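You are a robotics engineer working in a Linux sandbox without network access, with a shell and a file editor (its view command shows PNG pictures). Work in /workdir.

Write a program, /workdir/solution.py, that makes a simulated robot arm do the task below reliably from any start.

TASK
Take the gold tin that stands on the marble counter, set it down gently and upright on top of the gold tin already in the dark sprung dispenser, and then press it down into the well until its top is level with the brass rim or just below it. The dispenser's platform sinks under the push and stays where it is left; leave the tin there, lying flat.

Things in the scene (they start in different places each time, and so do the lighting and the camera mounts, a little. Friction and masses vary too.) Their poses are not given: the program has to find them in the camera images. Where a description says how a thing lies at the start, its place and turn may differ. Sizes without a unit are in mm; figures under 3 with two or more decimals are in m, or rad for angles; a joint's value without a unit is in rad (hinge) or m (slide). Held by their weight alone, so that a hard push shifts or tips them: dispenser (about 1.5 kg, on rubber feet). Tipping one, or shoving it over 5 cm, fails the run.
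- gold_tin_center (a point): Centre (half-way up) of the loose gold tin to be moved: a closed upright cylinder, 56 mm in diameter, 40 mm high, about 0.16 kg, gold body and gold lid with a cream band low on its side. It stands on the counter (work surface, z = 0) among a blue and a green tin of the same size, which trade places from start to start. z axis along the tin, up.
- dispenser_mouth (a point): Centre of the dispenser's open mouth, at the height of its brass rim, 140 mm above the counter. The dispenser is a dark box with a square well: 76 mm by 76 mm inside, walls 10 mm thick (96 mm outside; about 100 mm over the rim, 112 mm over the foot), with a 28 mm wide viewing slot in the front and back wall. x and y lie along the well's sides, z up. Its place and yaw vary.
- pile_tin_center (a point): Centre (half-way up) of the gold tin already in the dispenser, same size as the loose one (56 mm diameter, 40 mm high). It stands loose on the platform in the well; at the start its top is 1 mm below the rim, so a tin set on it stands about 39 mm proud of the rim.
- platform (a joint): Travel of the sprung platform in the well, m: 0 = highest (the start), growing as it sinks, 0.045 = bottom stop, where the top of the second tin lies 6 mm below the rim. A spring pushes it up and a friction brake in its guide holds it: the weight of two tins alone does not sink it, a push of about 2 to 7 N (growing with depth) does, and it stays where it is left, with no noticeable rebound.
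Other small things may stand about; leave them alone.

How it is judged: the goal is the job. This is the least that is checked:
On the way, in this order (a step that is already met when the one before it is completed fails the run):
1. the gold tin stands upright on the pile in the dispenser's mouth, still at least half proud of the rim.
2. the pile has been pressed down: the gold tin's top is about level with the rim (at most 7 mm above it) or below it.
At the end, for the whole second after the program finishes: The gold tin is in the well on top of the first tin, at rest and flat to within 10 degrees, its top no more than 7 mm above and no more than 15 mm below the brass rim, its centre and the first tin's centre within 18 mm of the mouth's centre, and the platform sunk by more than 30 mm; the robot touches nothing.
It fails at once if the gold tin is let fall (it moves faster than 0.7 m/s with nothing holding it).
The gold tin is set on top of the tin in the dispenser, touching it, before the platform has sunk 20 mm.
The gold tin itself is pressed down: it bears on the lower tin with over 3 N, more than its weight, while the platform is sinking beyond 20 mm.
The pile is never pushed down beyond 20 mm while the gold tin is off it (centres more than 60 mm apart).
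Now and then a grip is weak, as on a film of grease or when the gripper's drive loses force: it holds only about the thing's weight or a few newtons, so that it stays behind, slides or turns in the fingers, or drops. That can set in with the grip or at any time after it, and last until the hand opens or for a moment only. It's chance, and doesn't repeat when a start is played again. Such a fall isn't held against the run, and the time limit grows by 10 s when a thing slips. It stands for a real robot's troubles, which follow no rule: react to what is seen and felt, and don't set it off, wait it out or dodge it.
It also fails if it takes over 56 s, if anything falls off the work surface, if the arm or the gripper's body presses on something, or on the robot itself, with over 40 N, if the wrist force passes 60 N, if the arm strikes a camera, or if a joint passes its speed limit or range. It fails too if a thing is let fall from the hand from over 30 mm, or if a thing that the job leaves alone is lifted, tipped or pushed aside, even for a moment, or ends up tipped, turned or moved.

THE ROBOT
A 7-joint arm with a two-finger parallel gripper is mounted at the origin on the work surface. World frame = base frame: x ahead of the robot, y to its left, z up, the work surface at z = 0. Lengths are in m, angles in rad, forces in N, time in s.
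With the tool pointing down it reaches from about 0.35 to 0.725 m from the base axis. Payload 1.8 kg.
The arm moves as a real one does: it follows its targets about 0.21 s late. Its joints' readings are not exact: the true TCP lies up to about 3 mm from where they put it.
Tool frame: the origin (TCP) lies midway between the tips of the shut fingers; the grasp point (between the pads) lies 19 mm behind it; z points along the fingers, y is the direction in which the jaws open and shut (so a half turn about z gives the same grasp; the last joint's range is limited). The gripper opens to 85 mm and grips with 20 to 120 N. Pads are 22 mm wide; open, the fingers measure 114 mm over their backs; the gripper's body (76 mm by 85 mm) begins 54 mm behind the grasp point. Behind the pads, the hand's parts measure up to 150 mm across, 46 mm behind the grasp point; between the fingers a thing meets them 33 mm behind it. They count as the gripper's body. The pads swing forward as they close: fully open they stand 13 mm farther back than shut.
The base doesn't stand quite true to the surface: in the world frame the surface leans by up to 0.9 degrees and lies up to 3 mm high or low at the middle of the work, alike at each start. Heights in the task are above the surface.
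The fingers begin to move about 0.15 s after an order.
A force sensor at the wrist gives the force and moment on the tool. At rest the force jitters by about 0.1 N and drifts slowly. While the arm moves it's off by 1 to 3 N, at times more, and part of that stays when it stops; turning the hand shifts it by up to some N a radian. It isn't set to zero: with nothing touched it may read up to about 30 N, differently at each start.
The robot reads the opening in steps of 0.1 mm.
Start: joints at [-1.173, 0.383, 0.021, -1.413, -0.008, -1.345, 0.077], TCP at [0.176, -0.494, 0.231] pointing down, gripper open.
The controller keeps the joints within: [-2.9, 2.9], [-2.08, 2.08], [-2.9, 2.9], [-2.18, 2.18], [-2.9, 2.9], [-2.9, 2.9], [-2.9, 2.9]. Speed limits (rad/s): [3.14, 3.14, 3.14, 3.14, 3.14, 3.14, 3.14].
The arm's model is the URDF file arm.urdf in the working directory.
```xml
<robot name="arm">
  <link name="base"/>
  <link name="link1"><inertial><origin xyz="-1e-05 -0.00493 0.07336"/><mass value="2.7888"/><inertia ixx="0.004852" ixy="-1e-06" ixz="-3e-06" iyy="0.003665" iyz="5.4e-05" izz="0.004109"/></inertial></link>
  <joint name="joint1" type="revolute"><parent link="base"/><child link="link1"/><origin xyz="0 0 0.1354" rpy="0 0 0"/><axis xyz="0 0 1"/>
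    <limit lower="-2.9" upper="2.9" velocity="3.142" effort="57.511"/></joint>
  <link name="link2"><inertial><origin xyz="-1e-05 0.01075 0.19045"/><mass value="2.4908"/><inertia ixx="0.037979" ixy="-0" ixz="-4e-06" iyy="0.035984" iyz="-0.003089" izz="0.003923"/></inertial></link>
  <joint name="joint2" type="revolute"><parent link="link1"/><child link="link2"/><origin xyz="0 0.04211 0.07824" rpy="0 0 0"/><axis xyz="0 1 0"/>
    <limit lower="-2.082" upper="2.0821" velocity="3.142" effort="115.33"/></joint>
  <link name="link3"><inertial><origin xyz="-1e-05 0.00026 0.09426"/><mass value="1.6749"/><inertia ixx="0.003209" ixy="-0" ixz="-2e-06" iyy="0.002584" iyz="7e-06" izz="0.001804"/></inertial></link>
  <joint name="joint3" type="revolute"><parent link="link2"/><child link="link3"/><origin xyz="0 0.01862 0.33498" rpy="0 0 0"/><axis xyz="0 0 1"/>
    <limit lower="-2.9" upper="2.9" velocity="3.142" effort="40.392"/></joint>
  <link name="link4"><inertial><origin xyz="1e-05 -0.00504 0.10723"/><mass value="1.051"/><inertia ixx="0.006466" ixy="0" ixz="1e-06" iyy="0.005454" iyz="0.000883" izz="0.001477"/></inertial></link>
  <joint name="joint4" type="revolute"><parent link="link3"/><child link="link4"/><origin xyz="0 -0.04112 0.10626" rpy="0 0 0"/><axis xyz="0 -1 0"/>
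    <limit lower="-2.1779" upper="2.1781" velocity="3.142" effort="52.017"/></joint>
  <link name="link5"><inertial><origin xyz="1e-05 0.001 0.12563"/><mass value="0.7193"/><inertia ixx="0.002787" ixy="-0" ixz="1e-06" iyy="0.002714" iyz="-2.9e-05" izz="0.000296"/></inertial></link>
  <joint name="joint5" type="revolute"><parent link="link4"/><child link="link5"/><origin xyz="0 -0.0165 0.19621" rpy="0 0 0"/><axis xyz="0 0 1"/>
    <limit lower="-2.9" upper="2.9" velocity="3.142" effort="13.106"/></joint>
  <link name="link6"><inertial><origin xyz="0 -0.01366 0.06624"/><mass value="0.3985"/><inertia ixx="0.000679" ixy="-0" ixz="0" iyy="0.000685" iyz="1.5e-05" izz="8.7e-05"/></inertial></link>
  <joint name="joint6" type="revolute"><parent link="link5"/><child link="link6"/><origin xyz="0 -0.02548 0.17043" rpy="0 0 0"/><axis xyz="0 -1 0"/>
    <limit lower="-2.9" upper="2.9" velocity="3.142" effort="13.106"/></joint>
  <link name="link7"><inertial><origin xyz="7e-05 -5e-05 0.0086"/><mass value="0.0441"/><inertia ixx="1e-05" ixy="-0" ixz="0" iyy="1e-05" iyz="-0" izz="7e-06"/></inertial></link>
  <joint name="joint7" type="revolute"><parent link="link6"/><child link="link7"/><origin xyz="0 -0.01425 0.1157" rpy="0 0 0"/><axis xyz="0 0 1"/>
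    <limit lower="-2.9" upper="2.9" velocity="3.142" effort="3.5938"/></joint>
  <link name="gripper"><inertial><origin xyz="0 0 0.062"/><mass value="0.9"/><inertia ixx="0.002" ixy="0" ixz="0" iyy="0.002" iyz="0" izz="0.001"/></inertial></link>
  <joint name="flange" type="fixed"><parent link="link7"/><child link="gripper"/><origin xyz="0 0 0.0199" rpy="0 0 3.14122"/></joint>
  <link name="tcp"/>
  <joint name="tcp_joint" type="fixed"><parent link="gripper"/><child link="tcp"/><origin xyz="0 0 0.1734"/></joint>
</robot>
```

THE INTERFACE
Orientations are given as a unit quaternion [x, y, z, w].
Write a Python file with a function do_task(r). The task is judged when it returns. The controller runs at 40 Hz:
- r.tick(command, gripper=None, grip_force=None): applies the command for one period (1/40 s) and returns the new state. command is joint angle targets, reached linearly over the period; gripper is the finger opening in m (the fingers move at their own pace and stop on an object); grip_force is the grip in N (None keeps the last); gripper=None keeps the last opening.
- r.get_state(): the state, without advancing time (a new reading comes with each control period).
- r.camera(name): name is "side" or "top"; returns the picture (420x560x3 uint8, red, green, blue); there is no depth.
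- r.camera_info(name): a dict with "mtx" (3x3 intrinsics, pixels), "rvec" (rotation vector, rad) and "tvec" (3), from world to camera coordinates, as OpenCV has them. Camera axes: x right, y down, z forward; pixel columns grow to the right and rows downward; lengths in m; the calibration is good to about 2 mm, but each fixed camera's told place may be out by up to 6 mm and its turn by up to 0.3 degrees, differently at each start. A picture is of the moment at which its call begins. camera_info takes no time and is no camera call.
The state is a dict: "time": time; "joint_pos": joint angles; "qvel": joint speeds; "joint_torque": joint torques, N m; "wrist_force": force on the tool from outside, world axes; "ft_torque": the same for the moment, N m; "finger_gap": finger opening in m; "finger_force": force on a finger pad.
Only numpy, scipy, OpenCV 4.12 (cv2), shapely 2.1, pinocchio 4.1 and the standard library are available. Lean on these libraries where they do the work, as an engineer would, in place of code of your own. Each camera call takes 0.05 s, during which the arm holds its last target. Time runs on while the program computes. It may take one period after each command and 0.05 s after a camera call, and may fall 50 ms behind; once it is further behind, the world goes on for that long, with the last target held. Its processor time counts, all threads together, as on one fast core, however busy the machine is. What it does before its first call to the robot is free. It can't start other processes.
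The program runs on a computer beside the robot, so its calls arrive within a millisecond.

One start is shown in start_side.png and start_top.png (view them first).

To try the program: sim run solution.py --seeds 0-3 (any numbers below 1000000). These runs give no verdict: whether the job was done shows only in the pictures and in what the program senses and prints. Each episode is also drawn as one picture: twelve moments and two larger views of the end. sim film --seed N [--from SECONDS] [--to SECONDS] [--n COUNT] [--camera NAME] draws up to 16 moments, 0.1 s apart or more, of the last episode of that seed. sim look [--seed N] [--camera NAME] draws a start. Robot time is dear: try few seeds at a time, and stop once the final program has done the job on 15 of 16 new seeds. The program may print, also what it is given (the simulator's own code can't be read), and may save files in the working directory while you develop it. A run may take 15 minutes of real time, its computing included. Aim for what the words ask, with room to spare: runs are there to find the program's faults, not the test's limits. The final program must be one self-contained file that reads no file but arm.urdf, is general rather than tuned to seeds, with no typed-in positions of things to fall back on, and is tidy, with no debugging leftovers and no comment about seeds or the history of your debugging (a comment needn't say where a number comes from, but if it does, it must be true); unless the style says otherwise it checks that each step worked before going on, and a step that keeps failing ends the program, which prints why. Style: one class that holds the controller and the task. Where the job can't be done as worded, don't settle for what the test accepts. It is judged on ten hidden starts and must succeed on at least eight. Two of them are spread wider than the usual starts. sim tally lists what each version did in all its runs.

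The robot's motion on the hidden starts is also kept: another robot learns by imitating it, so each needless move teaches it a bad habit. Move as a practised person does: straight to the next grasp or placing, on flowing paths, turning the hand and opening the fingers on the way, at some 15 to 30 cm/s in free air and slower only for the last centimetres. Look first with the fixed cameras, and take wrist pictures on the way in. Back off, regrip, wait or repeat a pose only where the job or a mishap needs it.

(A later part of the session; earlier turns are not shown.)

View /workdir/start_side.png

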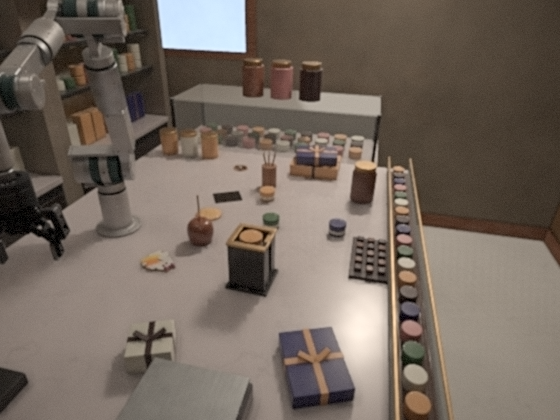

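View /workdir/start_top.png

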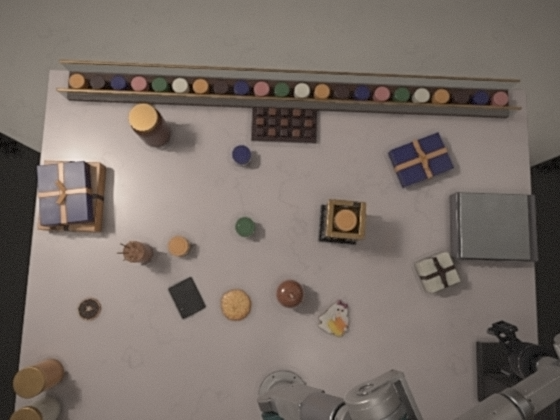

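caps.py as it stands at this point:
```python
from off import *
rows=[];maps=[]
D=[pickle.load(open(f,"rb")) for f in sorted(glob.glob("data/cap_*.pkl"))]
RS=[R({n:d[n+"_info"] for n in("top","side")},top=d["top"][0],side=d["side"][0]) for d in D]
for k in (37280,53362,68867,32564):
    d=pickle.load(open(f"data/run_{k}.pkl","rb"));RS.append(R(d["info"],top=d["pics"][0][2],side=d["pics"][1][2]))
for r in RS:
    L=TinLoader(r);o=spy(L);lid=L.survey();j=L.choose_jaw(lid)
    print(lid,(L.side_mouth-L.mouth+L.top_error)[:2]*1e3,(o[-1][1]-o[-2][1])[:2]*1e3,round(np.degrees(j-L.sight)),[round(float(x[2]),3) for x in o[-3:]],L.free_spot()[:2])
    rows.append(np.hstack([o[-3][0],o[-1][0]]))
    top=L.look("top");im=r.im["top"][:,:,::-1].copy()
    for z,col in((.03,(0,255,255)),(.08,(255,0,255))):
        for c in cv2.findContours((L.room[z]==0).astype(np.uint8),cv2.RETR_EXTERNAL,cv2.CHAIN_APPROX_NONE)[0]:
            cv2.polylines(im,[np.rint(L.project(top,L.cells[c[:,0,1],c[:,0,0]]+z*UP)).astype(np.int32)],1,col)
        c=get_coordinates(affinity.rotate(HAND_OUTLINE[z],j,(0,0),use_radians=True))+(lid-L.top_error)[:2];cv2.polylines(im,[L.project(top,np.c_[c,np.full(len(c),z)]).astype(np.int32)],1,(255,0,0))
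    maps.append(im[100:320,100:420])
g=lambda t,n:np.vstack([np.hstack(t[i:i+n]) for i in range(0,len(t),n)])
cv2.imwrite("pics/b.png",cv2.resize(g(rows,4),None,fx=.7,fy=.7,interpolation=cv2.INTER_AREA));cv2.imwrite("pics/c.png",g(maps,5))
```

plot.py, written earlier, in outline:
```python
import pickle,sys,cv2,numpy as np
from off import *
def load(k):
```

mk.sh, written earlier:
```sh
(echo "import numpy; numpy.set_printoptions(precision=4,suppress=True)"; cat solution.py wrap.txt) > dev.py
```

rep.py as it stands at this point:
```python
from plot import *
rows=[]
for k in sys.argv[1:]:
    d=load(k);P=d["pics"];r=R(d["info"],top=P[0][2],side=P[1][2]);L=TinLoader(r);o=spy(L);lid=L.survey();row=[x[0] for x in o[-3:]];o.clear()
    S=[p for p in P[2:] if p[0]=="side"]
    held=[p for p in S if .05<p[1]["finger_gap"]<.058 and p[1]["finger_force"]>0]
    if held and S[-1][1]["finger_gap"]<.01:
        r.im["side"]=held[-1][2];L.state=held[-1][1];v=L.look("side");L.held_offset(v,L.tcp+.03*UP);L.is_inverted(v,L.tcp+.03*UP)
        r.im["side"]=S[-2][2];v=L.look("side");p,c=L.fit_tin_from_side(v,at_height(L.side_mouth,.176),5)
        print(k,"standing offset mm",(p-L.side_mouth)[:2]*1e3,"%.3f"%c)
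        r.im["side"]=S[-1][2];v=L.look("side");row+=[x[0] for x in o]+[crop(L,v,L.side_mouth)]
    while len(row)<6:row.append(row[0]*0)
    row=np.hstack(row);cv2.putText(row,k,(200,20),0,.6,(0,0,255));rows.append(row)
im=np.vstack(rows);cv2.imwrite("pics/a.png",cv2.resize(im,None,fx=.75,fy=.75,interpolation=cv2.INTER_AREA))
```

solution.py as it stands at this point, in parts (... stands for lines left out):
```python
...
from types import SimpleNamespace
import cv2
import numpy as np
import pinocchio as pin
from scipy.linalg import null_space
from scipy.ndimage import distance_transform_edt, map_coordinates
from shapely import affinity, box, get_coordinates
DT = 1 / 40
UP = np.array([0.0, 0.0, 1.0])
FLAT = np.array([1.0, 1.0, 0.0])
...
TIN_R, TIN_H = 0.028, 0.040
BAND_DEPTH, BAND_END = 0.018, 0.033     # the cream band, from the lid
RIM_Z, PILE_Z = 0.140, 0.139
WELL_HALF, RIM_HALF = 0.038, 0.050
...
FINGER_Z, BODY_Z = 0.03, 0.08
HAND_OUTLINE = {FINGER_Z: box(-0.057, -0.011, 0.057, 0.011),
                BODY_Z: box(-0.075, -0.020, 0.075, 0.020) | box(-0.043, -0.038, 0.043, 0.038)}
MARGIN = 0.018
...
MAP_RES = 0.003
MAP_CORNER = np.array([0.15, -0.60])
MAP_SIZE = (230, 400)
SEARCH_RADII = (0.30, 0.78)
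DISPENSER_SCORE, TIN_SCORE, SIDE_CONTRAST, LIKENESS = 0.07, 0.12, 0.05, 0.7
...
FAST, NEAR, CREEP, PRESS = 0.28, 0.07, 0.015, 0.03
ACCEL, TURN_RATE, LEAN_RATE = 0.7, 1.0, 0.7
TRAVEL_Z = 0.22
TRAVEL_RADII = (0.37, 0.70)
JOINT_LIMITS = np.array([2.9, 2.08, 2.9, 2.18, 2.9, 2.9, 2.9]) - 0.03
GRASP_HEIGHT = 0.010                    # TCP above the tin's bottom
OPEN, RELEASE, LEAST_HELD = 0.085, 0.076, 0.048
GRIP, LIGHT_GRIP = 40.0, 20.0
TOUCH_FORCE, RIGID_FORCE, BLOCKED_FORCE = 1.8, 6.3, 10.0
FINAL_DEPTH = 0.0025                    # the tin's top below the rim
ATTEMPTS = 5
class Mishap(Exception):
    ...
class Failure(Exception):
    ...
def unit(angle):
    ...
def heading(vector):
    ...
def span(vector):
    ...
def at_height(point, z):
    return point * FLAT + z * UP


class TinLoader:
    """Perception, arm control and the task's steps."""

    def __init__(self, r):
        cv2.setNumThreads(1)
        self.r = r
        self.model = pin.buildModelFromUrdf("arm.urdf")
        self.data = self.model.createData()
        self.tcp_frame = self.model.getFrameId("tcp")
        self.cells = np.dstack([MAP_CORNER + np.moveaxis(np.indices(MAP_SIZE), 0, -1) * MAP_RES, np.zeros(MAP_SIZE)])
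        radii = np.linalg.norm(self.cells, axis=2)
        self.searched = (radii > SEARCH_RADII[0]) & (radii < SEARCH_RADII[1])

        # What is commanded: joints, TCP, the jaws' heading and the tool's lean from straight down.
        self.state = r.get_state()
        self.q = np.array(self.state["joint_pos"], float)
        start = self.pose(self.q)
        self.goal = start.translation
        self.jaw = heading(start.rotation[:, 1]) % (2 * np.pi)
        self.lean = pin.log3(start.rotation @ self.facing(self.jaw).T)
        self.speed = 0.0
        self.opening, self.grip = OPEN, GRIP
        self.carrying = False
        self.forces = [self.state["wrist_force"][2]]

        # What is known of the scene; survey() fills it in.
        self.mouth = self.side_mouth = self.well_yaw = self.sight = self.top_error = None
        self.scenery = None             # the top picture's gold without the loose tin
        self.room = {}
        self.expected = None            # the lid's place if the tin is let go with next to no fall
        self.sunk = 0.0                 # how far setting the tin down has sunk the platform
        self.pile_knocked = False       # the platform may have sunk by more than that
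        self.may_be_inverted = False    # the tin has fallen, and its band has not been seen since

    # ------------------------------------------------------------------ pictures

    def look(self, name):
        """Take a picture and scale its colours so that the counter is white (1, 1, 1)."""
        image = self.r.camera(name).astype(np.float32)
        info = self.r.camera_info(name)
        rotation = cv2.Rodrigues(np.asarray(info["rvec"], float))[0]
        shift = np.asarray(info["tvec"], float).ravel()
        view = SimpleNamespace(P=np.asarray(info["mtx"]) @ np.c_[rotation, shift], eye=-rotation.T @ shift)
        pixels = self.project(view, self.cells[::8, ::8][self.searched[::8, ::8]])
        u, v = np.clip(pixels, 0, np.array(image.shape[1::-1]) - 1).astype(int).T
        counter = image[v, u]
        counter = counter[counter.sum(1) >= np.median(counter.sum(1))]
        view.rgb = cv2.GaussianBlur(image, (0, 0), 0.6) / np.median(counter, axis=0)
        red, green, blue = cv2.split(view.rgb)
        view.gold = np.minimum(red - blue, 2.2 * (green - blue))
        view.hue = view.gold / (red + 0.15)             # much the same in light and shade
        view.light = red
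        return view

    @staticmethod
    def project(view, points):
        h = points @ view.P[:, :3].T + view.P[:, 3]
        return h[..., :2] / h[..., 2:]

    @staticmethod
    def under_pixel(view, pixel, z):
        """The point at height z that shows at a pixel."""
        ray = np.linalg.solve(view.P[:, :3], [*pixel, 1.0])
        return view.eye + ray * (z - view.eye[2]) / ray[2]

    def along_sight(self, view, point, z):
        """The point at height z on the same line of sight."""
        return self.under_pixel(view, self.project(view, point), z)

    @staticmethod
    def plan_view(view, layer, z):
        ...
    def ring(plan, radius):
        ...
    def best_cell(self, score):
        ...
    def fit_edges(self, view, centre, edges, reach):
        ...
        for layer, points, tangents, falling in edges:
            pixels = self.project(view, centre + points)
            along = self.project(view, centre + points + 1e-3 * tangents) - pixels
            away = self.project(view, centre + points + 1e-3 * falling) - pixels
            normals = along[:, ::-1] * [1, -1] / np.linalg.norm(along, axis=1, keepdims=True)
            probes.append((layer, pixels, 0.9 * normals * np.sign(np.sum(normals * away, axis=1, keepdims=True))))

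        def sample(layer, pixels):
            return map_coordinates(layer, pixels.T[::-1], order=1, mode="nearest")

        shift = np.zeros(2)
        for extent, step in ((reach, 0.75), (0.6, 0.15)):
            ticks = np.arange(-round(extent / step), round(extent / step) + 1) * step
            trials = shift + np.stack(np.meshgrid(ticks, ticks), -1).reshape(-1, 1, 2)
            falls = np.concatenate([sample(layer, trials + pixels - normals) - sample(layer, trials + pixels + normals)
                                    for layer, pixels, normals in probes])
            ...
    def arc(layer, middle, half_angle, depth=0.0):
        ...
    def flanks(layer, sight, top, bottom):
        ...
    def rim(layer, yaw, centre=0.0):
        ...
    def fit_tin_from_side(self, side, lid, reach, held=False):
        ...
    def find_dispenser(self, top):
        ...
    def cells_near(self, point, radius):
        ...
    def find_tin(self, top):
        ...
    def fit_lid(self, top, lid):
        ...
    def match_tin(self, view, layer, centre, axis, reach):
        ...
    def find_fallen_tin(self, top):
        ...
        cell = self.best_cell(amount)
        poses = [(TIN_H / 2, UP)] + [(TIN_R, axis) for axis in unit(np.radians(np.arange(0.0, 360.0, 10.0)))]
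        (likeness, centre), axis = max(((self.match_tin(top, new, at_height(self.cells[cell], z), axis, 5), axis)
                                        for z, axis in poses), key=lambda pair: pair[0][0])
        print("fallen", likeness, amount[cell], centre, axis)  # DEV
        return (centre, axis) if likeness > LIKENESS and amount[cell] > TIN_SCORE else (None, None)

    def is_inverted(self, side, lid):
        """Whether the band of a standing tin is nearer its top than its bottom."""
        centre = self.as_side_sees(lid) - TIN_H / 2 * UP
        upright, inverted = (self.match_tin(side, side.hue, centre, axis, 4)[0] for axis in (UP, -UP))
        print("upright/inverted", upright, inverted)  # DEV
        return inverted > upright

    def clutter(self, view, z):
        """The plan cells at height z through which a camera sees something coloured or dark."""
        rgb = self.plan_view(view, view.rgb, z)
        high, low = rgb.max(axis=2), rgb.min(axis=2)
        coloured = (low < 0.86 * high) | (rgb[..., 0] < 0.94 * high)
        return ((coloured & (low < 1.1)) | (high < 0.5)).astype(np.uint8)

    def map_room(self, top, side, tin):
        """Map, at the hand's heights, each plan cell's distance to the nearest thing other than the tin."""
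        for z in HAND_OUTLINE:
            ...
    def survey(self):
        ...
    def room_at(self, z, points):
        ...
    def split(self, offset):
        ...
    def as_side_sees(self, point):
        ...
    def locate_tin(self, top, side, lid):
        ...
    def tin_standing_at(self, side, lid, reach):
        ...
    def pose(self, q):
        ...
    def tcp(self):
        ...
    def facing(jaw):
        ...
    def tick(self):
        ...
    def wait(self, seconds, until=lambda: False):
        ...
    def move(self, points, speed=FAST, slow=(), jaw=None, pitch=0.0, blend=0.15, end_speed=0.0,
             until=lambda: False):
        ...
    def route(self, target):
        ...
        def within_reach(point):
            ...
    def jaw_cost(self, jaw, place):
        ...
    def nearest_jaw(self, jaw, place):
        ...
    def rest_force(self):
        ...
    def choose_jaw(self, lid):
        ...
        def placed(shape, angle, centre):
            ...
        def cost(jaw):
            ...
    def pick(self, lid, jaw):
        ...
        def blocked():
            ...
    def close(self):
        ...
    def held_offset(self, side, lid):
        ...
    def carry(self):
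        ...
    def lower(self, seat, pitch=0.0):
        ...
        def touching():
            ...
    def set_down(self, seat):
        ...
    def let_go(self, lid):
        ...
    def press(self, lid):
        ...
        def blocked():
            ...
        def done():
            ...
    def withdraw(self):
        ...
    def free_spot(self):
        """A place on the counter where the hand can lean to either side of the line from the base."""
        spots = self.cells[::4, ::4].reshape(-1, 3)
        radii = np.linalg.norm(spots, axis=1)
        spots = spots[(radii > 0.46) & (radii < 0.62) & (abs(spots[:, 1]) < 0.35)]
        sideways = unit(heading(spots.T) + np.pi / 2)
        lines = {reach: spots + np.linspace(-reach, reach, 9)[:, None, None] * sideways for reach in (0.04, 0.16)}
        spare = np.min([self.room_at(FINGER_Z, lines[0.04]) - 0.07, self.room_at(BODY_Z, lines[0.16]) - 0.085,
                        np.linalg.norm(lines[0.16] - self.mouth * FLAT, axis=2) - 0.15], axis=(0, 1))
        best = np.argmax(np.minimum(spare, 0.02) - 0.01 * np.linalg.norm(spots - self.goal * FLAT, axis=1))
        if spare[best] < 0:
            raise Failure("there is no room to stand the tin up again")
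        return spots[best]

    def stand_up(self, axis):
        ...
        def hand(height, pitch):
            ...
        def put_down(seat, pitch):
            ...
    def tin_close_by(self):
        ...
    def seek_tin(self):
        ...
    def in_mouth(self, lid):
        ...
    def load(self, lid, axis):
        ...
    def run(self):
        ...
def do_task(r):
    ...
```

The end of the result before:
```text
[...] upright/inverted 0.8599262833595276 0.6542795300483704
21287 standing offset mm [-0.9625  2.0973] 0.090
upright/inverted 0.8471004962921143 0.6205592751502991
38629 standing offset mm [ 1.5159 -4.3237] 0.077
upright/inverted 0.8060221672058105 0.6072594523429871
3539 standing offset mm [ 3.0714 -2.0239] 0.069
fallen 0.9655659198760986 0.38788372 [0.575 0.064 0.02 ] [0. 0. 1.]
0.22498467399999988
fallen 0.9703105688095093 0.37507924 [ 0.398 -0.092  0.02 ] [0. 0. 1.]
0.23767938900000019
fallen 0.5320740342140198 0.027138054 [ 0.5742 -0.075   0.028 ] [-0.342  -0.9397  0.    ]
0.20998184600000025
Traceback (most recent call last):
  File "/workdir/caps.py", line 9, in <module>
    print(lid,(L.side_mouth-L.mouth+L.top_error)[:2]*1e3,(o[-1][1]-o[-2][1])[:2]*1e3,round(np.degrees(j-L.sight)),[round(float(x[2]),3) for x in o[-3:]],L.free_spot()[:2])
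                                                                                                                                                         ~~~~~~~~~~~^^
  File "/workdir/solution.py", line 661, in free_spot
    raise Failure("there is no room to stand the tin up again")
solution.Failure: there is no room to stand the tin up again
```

```bash
cd /workdir; wc -l solution.py; grep -n "def " solution.py | awk '{print $3}' | cut -d'(' -f1 | sort | uniq -d; python - <<'E'
s=open("solution.py").read()
i=s.index("    def is_inverted");j=s.index("    def clutter")
s=s[:i]+'''    def is_inverted(self, side, lid):
        """Whether the cream band of the held tin is nearer its top than its bottom."""
        sight = heading(lid - side.eye)
        edges = [self.arc(side.hue, sight, 1.3), self.flanks(side.light, sight, 0.004, -BAND_DEPTH)]
        lid, _ = self.fit_edges(side, self.as_side_sees(lid), edges, 3)
        depth = (BAND_DEPTH + TIN_H - BAND_END) / 2
        upper, lower = (self.sample(side.hue, self.project(side, lid + self.arc(side.hue, sight + np.pi, 0.8, d)[1])).mean()
                        for d in (depth, TIN_H - depth))
        print("upper/lower", upper, lower)  # DEV
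        return upper < lower

'''+s[j:]
s=s.replace('''        def sample(layer, pixels):
            return map_coordinates(layer, pixels.T[::-1], order=1, mode="nearest")

''','')
s=s.replace('''            falls = np.concatenate([sample(layer, trials + pixels - normals) - sample(layer, trials + pixels + normals)
''','''            falls = np.concatenate([self.sample(layer, trials + pixels - normals)
                                    - self.sample(layer, trials + pixels + normals)
''')
s=s.replace("    @staticmethod\n    def under_pixel",'''    @staticmethod
    def sample(layer, pixels):
        return map_coordinates(layer, pixels.T[::-1], order=1, mode="nearest")

    @staticmethod
    def under_pixel''')
i=s.index("        spots = spots[(radii");j=s.index("        best = np.argmax(np.minimum(spare")
s=s[:i]+'''        spots = spots[(radii > 0.44) & (radii < 0.66) & (abs(heading(spots.T)) < 0.7)]
        sweep = np.linspace(-1, 1, 9)[:, None, None] * unit(heading(spots.T) + np.pi / 2)
        spare = np.min([self.room_at(FINGER_Z, spots + 0.03 * sweep) - 0.065,
                        self.room_at(BODY_Z, spots + 0.12 * sweep) - 0.085,
                        np.linalg.norm(spots + 0.12 * sweep - self.mouth * FLAT, axis=2) - 0.15], axis=(0, 1))
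'''+s[j:]
open("solution.py","w").write(s)
s=open("rep.py").read()
s=s.replace(";L.is_inverted(v,L.tcp+.03*UP)",";L.is_inverted(v,L.tcp+.03*UP);o.pop()");open("rep.py","w").write(s)
E
python caps.py | awk '{print $(NF-2),$(NF-1),$NF}';  python rep.py 31113 51306 53362 68867 32564 37280 18937 42566 44637 37061 21287 38629 3539 | grep upper
```

```text
777 solution.py

blocked
[ 0.354 -0.264]
0.09] [0.618 0.144]
0.107] [0.546 0.252]
0.072] [0.426 0.144]
0.089] [0.414 0.192]
0.043] [0.618 0.228]
0.102] [0.558 0.264]
[ 0.558 -0.012]
0.378 -0.24 ]
0.092] [0.57 0.18]
[ 0.594 -0.252]
[ 0.402 -0.192]
[ 0.354 -0.264]
0.111] [0.414 0.228]
[0.402 0.18 ]
0.103] [0.546 0.084]
0.582 -0.3 ]
[0.534 0.24 ]
[ 0.342 -0.288]
[0.426 0.18 ]
upper/lower 0.283733 0.25693023
upper/lower 0.30109832 0.24505138
upper/lower 0.32612818 0.117804565
upper/lower 0.27233377 0.16195156
upper/lower 0.30198196 0.15873517
upper/lower 0.33420944 0.17362984
upper/lower 0.29796708 0.2672805
upper/lower 0.13717747 0.30549538
upper/lower 0.24308604 0.14203331
upper/lower 0.3560214 0.18102235
upper/lower 0.2820365 0.16206981
upper/lower 0.28134072 0.1337942
upper/lower 0.26347646 0.15404817
```

```bash
cd /workdir; python - <<'E'
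from plot import *
np.set_printoptions(precision=2)
for k in "31113 51306 53362 68867 32564 37280 18937 42566 44637 37061 21287 38629 3539".split():
    d=load(k);P=d["pics"];r=R(d["info"],top=P[0][2],side=P[1][2]);L=TinLoader(r);L.survey()
    h=[p for p in P if p[0]=="side" and .05<p[1]["finger_gap"]<.058 and p[1]["finger_force"]>0 and L.pose(p[1]["joint_pos"]).translation[2]>.16][-1]
    r.im["side"]=h[2];L.state=h[1];v=L.look("side");lid=L.as_side_sees(L.tcp+.03*UP);s=heading(lid-v.eye)
    f,_=L.fit_edges(v,lid,[L.arc(v.hue,s,1.3),L.flanks(v.light,s,.004,-.018)],3)
    print(k,(f-lid)[:2]*1e3,np.array([L.sample(v.hue,L.project(v,f+L.arc(v.hue,s+np.pi,.8,x)[1])).mean() for x in np.arange(-.004,.045,.004)]))
E
```

```text
31113 [-2.17 17.9 ] [0.12 0.13 0.13 0.17 0.28 0.34 0.33 0.29 0.22 0.16 0.16 0.21 0.25]
51306 [ 0.18 -4.02] [0.34 0.35 0.37 0.35 0.32 0.26 0.19 0.16 0.19 0.25 0.3  0.33 0.36]
53362 [-1.53 -2.51] [0.34 0.33 0.34 0.35 0.33 0.27 0.17 0.11 0.12 0.17 0.21 0.25 0.33]
68867 [-1.07 -5.29] [0.31 0.32 0.33 0.32 0.28 0.21 0.15 0.14 0.17 0.2  0.21 0.22 0.25]
32564 [-0.78 -3.93] [0.35 0.32 0.33 0.33 0.31 0.24 0.16 0.14 0.16 0.19 0.17 0.14 0.21]
37280 [-2.01 13.65] [0.34 0.34 0.33 0.33 0.33 0.33 0.31 0.25 0.16 0.12 0.14 0.19 0.21]
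18937 [ 2.24 20.06] [0.23 0.24 0.24 0.23 0.29 0.35 0.35 0.32 0.26 0.18 0.14 0.15 0.21]
42566 [-2.14 -6.28] [0.34 0.33 0.25 0.17 0.14 0.17 0.24 0.29 0.31 0.31 0.32 0.4  0.36]
44637 [-1.43 -5.31] [0.26 0.26 0.29 0.28 0.25 0.19 0.13 0.12 0.15 0.19 0.19 0.19 0.23]
37061 [-4.19  7.6 ] [0.19 0.19 0.2  0.29 0.36 0.34 0.31 0.25 0.17 0.16 0.23 0.31 0.21]
21287 [-1.82  1.12] [0.34 0.34 0.33 0.31 0.29 0.23 0.16 0.14 0.17 0.18 0.1  0.03 0.03]
38629 [-1.18 -1.8 ] [0.31 0.3  0.3  0.3  0.28 0.25 0.19 0.14 0.14 0.17 0.2  0.2  0.21]
3539 [-2.34 -7.06] [0.28 0.3  0.31 0.3  0.27 0.21 0.14 0.13 0.16 0.21 0.22 0.23 0.25]
```

```bash
cd /workdir; python - <<'E'
s=open("solution.py").read()
i=s.index("    def is_inverted");j=s.index("    def clutter")
s=s[:i]+'''    def is_inverted(self, side, lid):
        """Whether the cream band of the held tin is nearer its top than its bottom."""
        front = self.as_side_sees(lid) + TIN_R * unit(self.sight + np.pi + np.linspace(-0.8, 0.8, 12))
        upper, lower = (self.sample(side.hue, self.project(side, front - share * TIN_H * UP)).mean()
                        for share in (1 / 3, 2 / 3))
        print("upper/lower", upper, lower)  # DEV
        return upper < lower

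'''+s[j:]
open("solution.py","w").write(s)
s=open("rep.py").read()
s=s.replace(";o.pop()","");open("rep.py","w").write(s)
s=open("inj.txt").read()
s=s.replace("def carry(s):\n",'''def carry(s):
    m = mode(s)
    if m[0] == "lay" and not hasattr(s, "once"):
        s.once = 1
        s.may_be_inverted = True
        lean = m[1] * np.pi / 4; c = at_height(s.goal, 0)
        hand = lambda h, p: at_height(c, h) - pin.exp3(p * unit(s.jaw)) @ UP * .01
        s.carrying = False; s.opening = .07; s.wait(.3)
        s.move([hand(.02, lean)], pitch=lean); s.wait(.2); s.close(); s.move([hand(.05, lean)], pitch=lean)
        s.move([hand(.05, -lean)], pitch=-lean); s.lower(hand(.028, -lean), -lean); s.carrying = False; s.opening = OPEN; s.wait(.3)
        s.move([hand(.12, -lean)], pitch=-lean); s.expected = None
        raise Mishap("INJECT laid")
''');open("inj.txt","w").write(s)
E
python rep.py 31113 51306 53362 68867 32564 37280 18937 42566 44637 37061 21287 38629 3539 | grep upper
echo '{42566:("drop",.15,1,.33),44637:("lay",1)}' > modes.txt; sh mk.sh; cat inj.txt >> dev.py; sim run dev.py --seeds 3,4 | grep -v -e printed
```

```text
upper/lower 0.29611677 0.22236842
upper/lower 0.31843042 0.2025016
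upper/lower 0.32738468 0.107539415
upper/lower 0.29852155 0.13812087
upper/lower 0.31007773 0.13691878
upper/lower 0.2917631 0.13146
upper/lower 0.29713136 0.12907052
upper/lower 0.15090054 0.29130673
upper/lower 0.2625595 0.11965648
upper/lower 0.32788154 0.16009213
upper/lower 0.26266643 0.16640522
upper/lower 0.28171682 0.13298458
upper/lower 0.29466423 0.13297516
seed 3: ran (46.11 s, 0.46 s of it while the program computed)
  peaks (forces smoothed over 0.04 s; joint_speed as a share of its limit): {'wrist_N': 14.29, 'joint_speed': 0.68}
    pick 0.0 [0.5528 0.0473 0.04  ] [ 0.573  -0.3104  0.14  ] 90.0
    INJECT drop 5.3083 [0.5547 0.0151 0.1704]
    the tin slipped out of the fingers
    5.6833
    fallen 0.9693558812141418 0.37099212 [ 0.403 -0.086  0.02 ] [0. 0. 1.]
    pick 7.9333 [ 0.4044 -0.0851  0.04  ] [ 0.573  -0.3104  0.14  ] 90.0
    upper/lower 0.15849152 0.29870847
    spot [ 0.414 -0.192  0.   ]
    the tin was upside down and has been turned over
    31.9333
    fallen 0.9688950777053833 0.37852654 [ 0.42  -0.193  0.02 ] [0. 0. 1.]
    pick 34.4833 [ 0.4221 -0.1925  0.04  ] [ 0.573  -0.3104  0.14  ] 90.0
    upper/lower 0.30909082 0.14819689
    hover -0.0034972649245178494 -0.0026293929916824397
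    push 4.850409904209244 0.15081239608639457 [ 0.5708 -0.3108  0.1492]
    touch 0.17475616427183538 0.13913116427183536
    press 0.13756416471405422 0.0030000000000000027 4.825701159404074
    done: the tin is pressed down to the rim
    key 42566
seed 4: ran (45.49 s, 0.44 s of it while the program computed)
  peaks (forces smoothed over 0.04 s; joint_speed as a share of its limit): {'wrist_N': 7.55, 'joint_speed': 0.43}
    pick 0.0 [0.5713 0.2639 0.04  ] [ 0.5498 -0.1089  0.14  ] 90.0
    INJECT laid
    12.425
    fallen 0.9432556629180908 0.2246257 [0.571  0.2691 0.028 ] [ 0.1736 -0.9848  0.    ]
    fallen 0.9431503415107727 0.22557089 [0.571  0.2691 0.028 ] [ 0.1736 -0.9848  0.    ]
    pick 15.625 [0.5709 0.2669 0.04  ] [ 0.5498 -0.1089  0.14  ] 87.61729596073197
    spot [0.606 0.228 0.   ]
    the tin lay on its side and has been stood up
    30.0
    fallen 0.9733514189720154 0.33354455 [0.607 0.231 0.02 ] [0. 0. 1.]
    pick 32.975 [0.6049 0.2287 0.04  ] [ 0.5498 -0.1089  0.14  ] 90.0
    upper/lower 0.2272039 0.13538238
    hover 0.0023165438247733003 0.0018908254483952012
    push 5.1062641794436665 0.1494754433065501 [ 0.5518 -0.1087  0.1477]
    touch 0.17491180194410633 0.1392868019441063
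    press 0.13771769659702318 0.0030000000000000027 4.762855371946813
    done: the tin is pressed down to the rim
    key 44637
seed 3 drawn, picture: /workdir/pics/film_38_3.png
seed 4 drawn, picture: /workdir/pics/film_38_4.png
2 run
```

```bash
cd /workdir; python plot.py 42566; sim film --seed 3 --from 15 --to 32 --n 16; python - <<'E'
from plot import *
for k in (42566,44637):
    d=load(k);q=np.array([s["cmd"] for s in d["log"]]);v=abs(np.diff(q,axis=0))*40;print(q.min(0),q.max(0),v.max(0),d["t"][v.argmax(0)])
E
```

View /workdir/pics/part_2_3.png

View /workdir/pics/p_42566.png

```text
picture: /workdir/pics/part_2_3.png
[-1.2535  0.057   0.0236 -2.0537 -0.7942 -1.4702  0.0775] [ 0.1333  0.7548  0.0281 -0.9911  0.7834 -0.646   2.6477] [0.8076 0.6601 0.0061 1.0745 1.7874 0.802  2.    ] [24.1333 29.3333 24.2833 13.8333 24.2083 11.6583 24.1083]
[-1.1694  0.0805  0.0257 -1.8177 -0.7802 -1.5366  0.0774] [ 0.7585  1.0804  0.0322 -0.9825  0.847  -0.9975  2.3743] [0.7919 0.6887 0.0041 0.9027 1.4275 0.8175 1.2723] [31.8   30.975 23.375 30.95  23.375  5.95   8.875]
```

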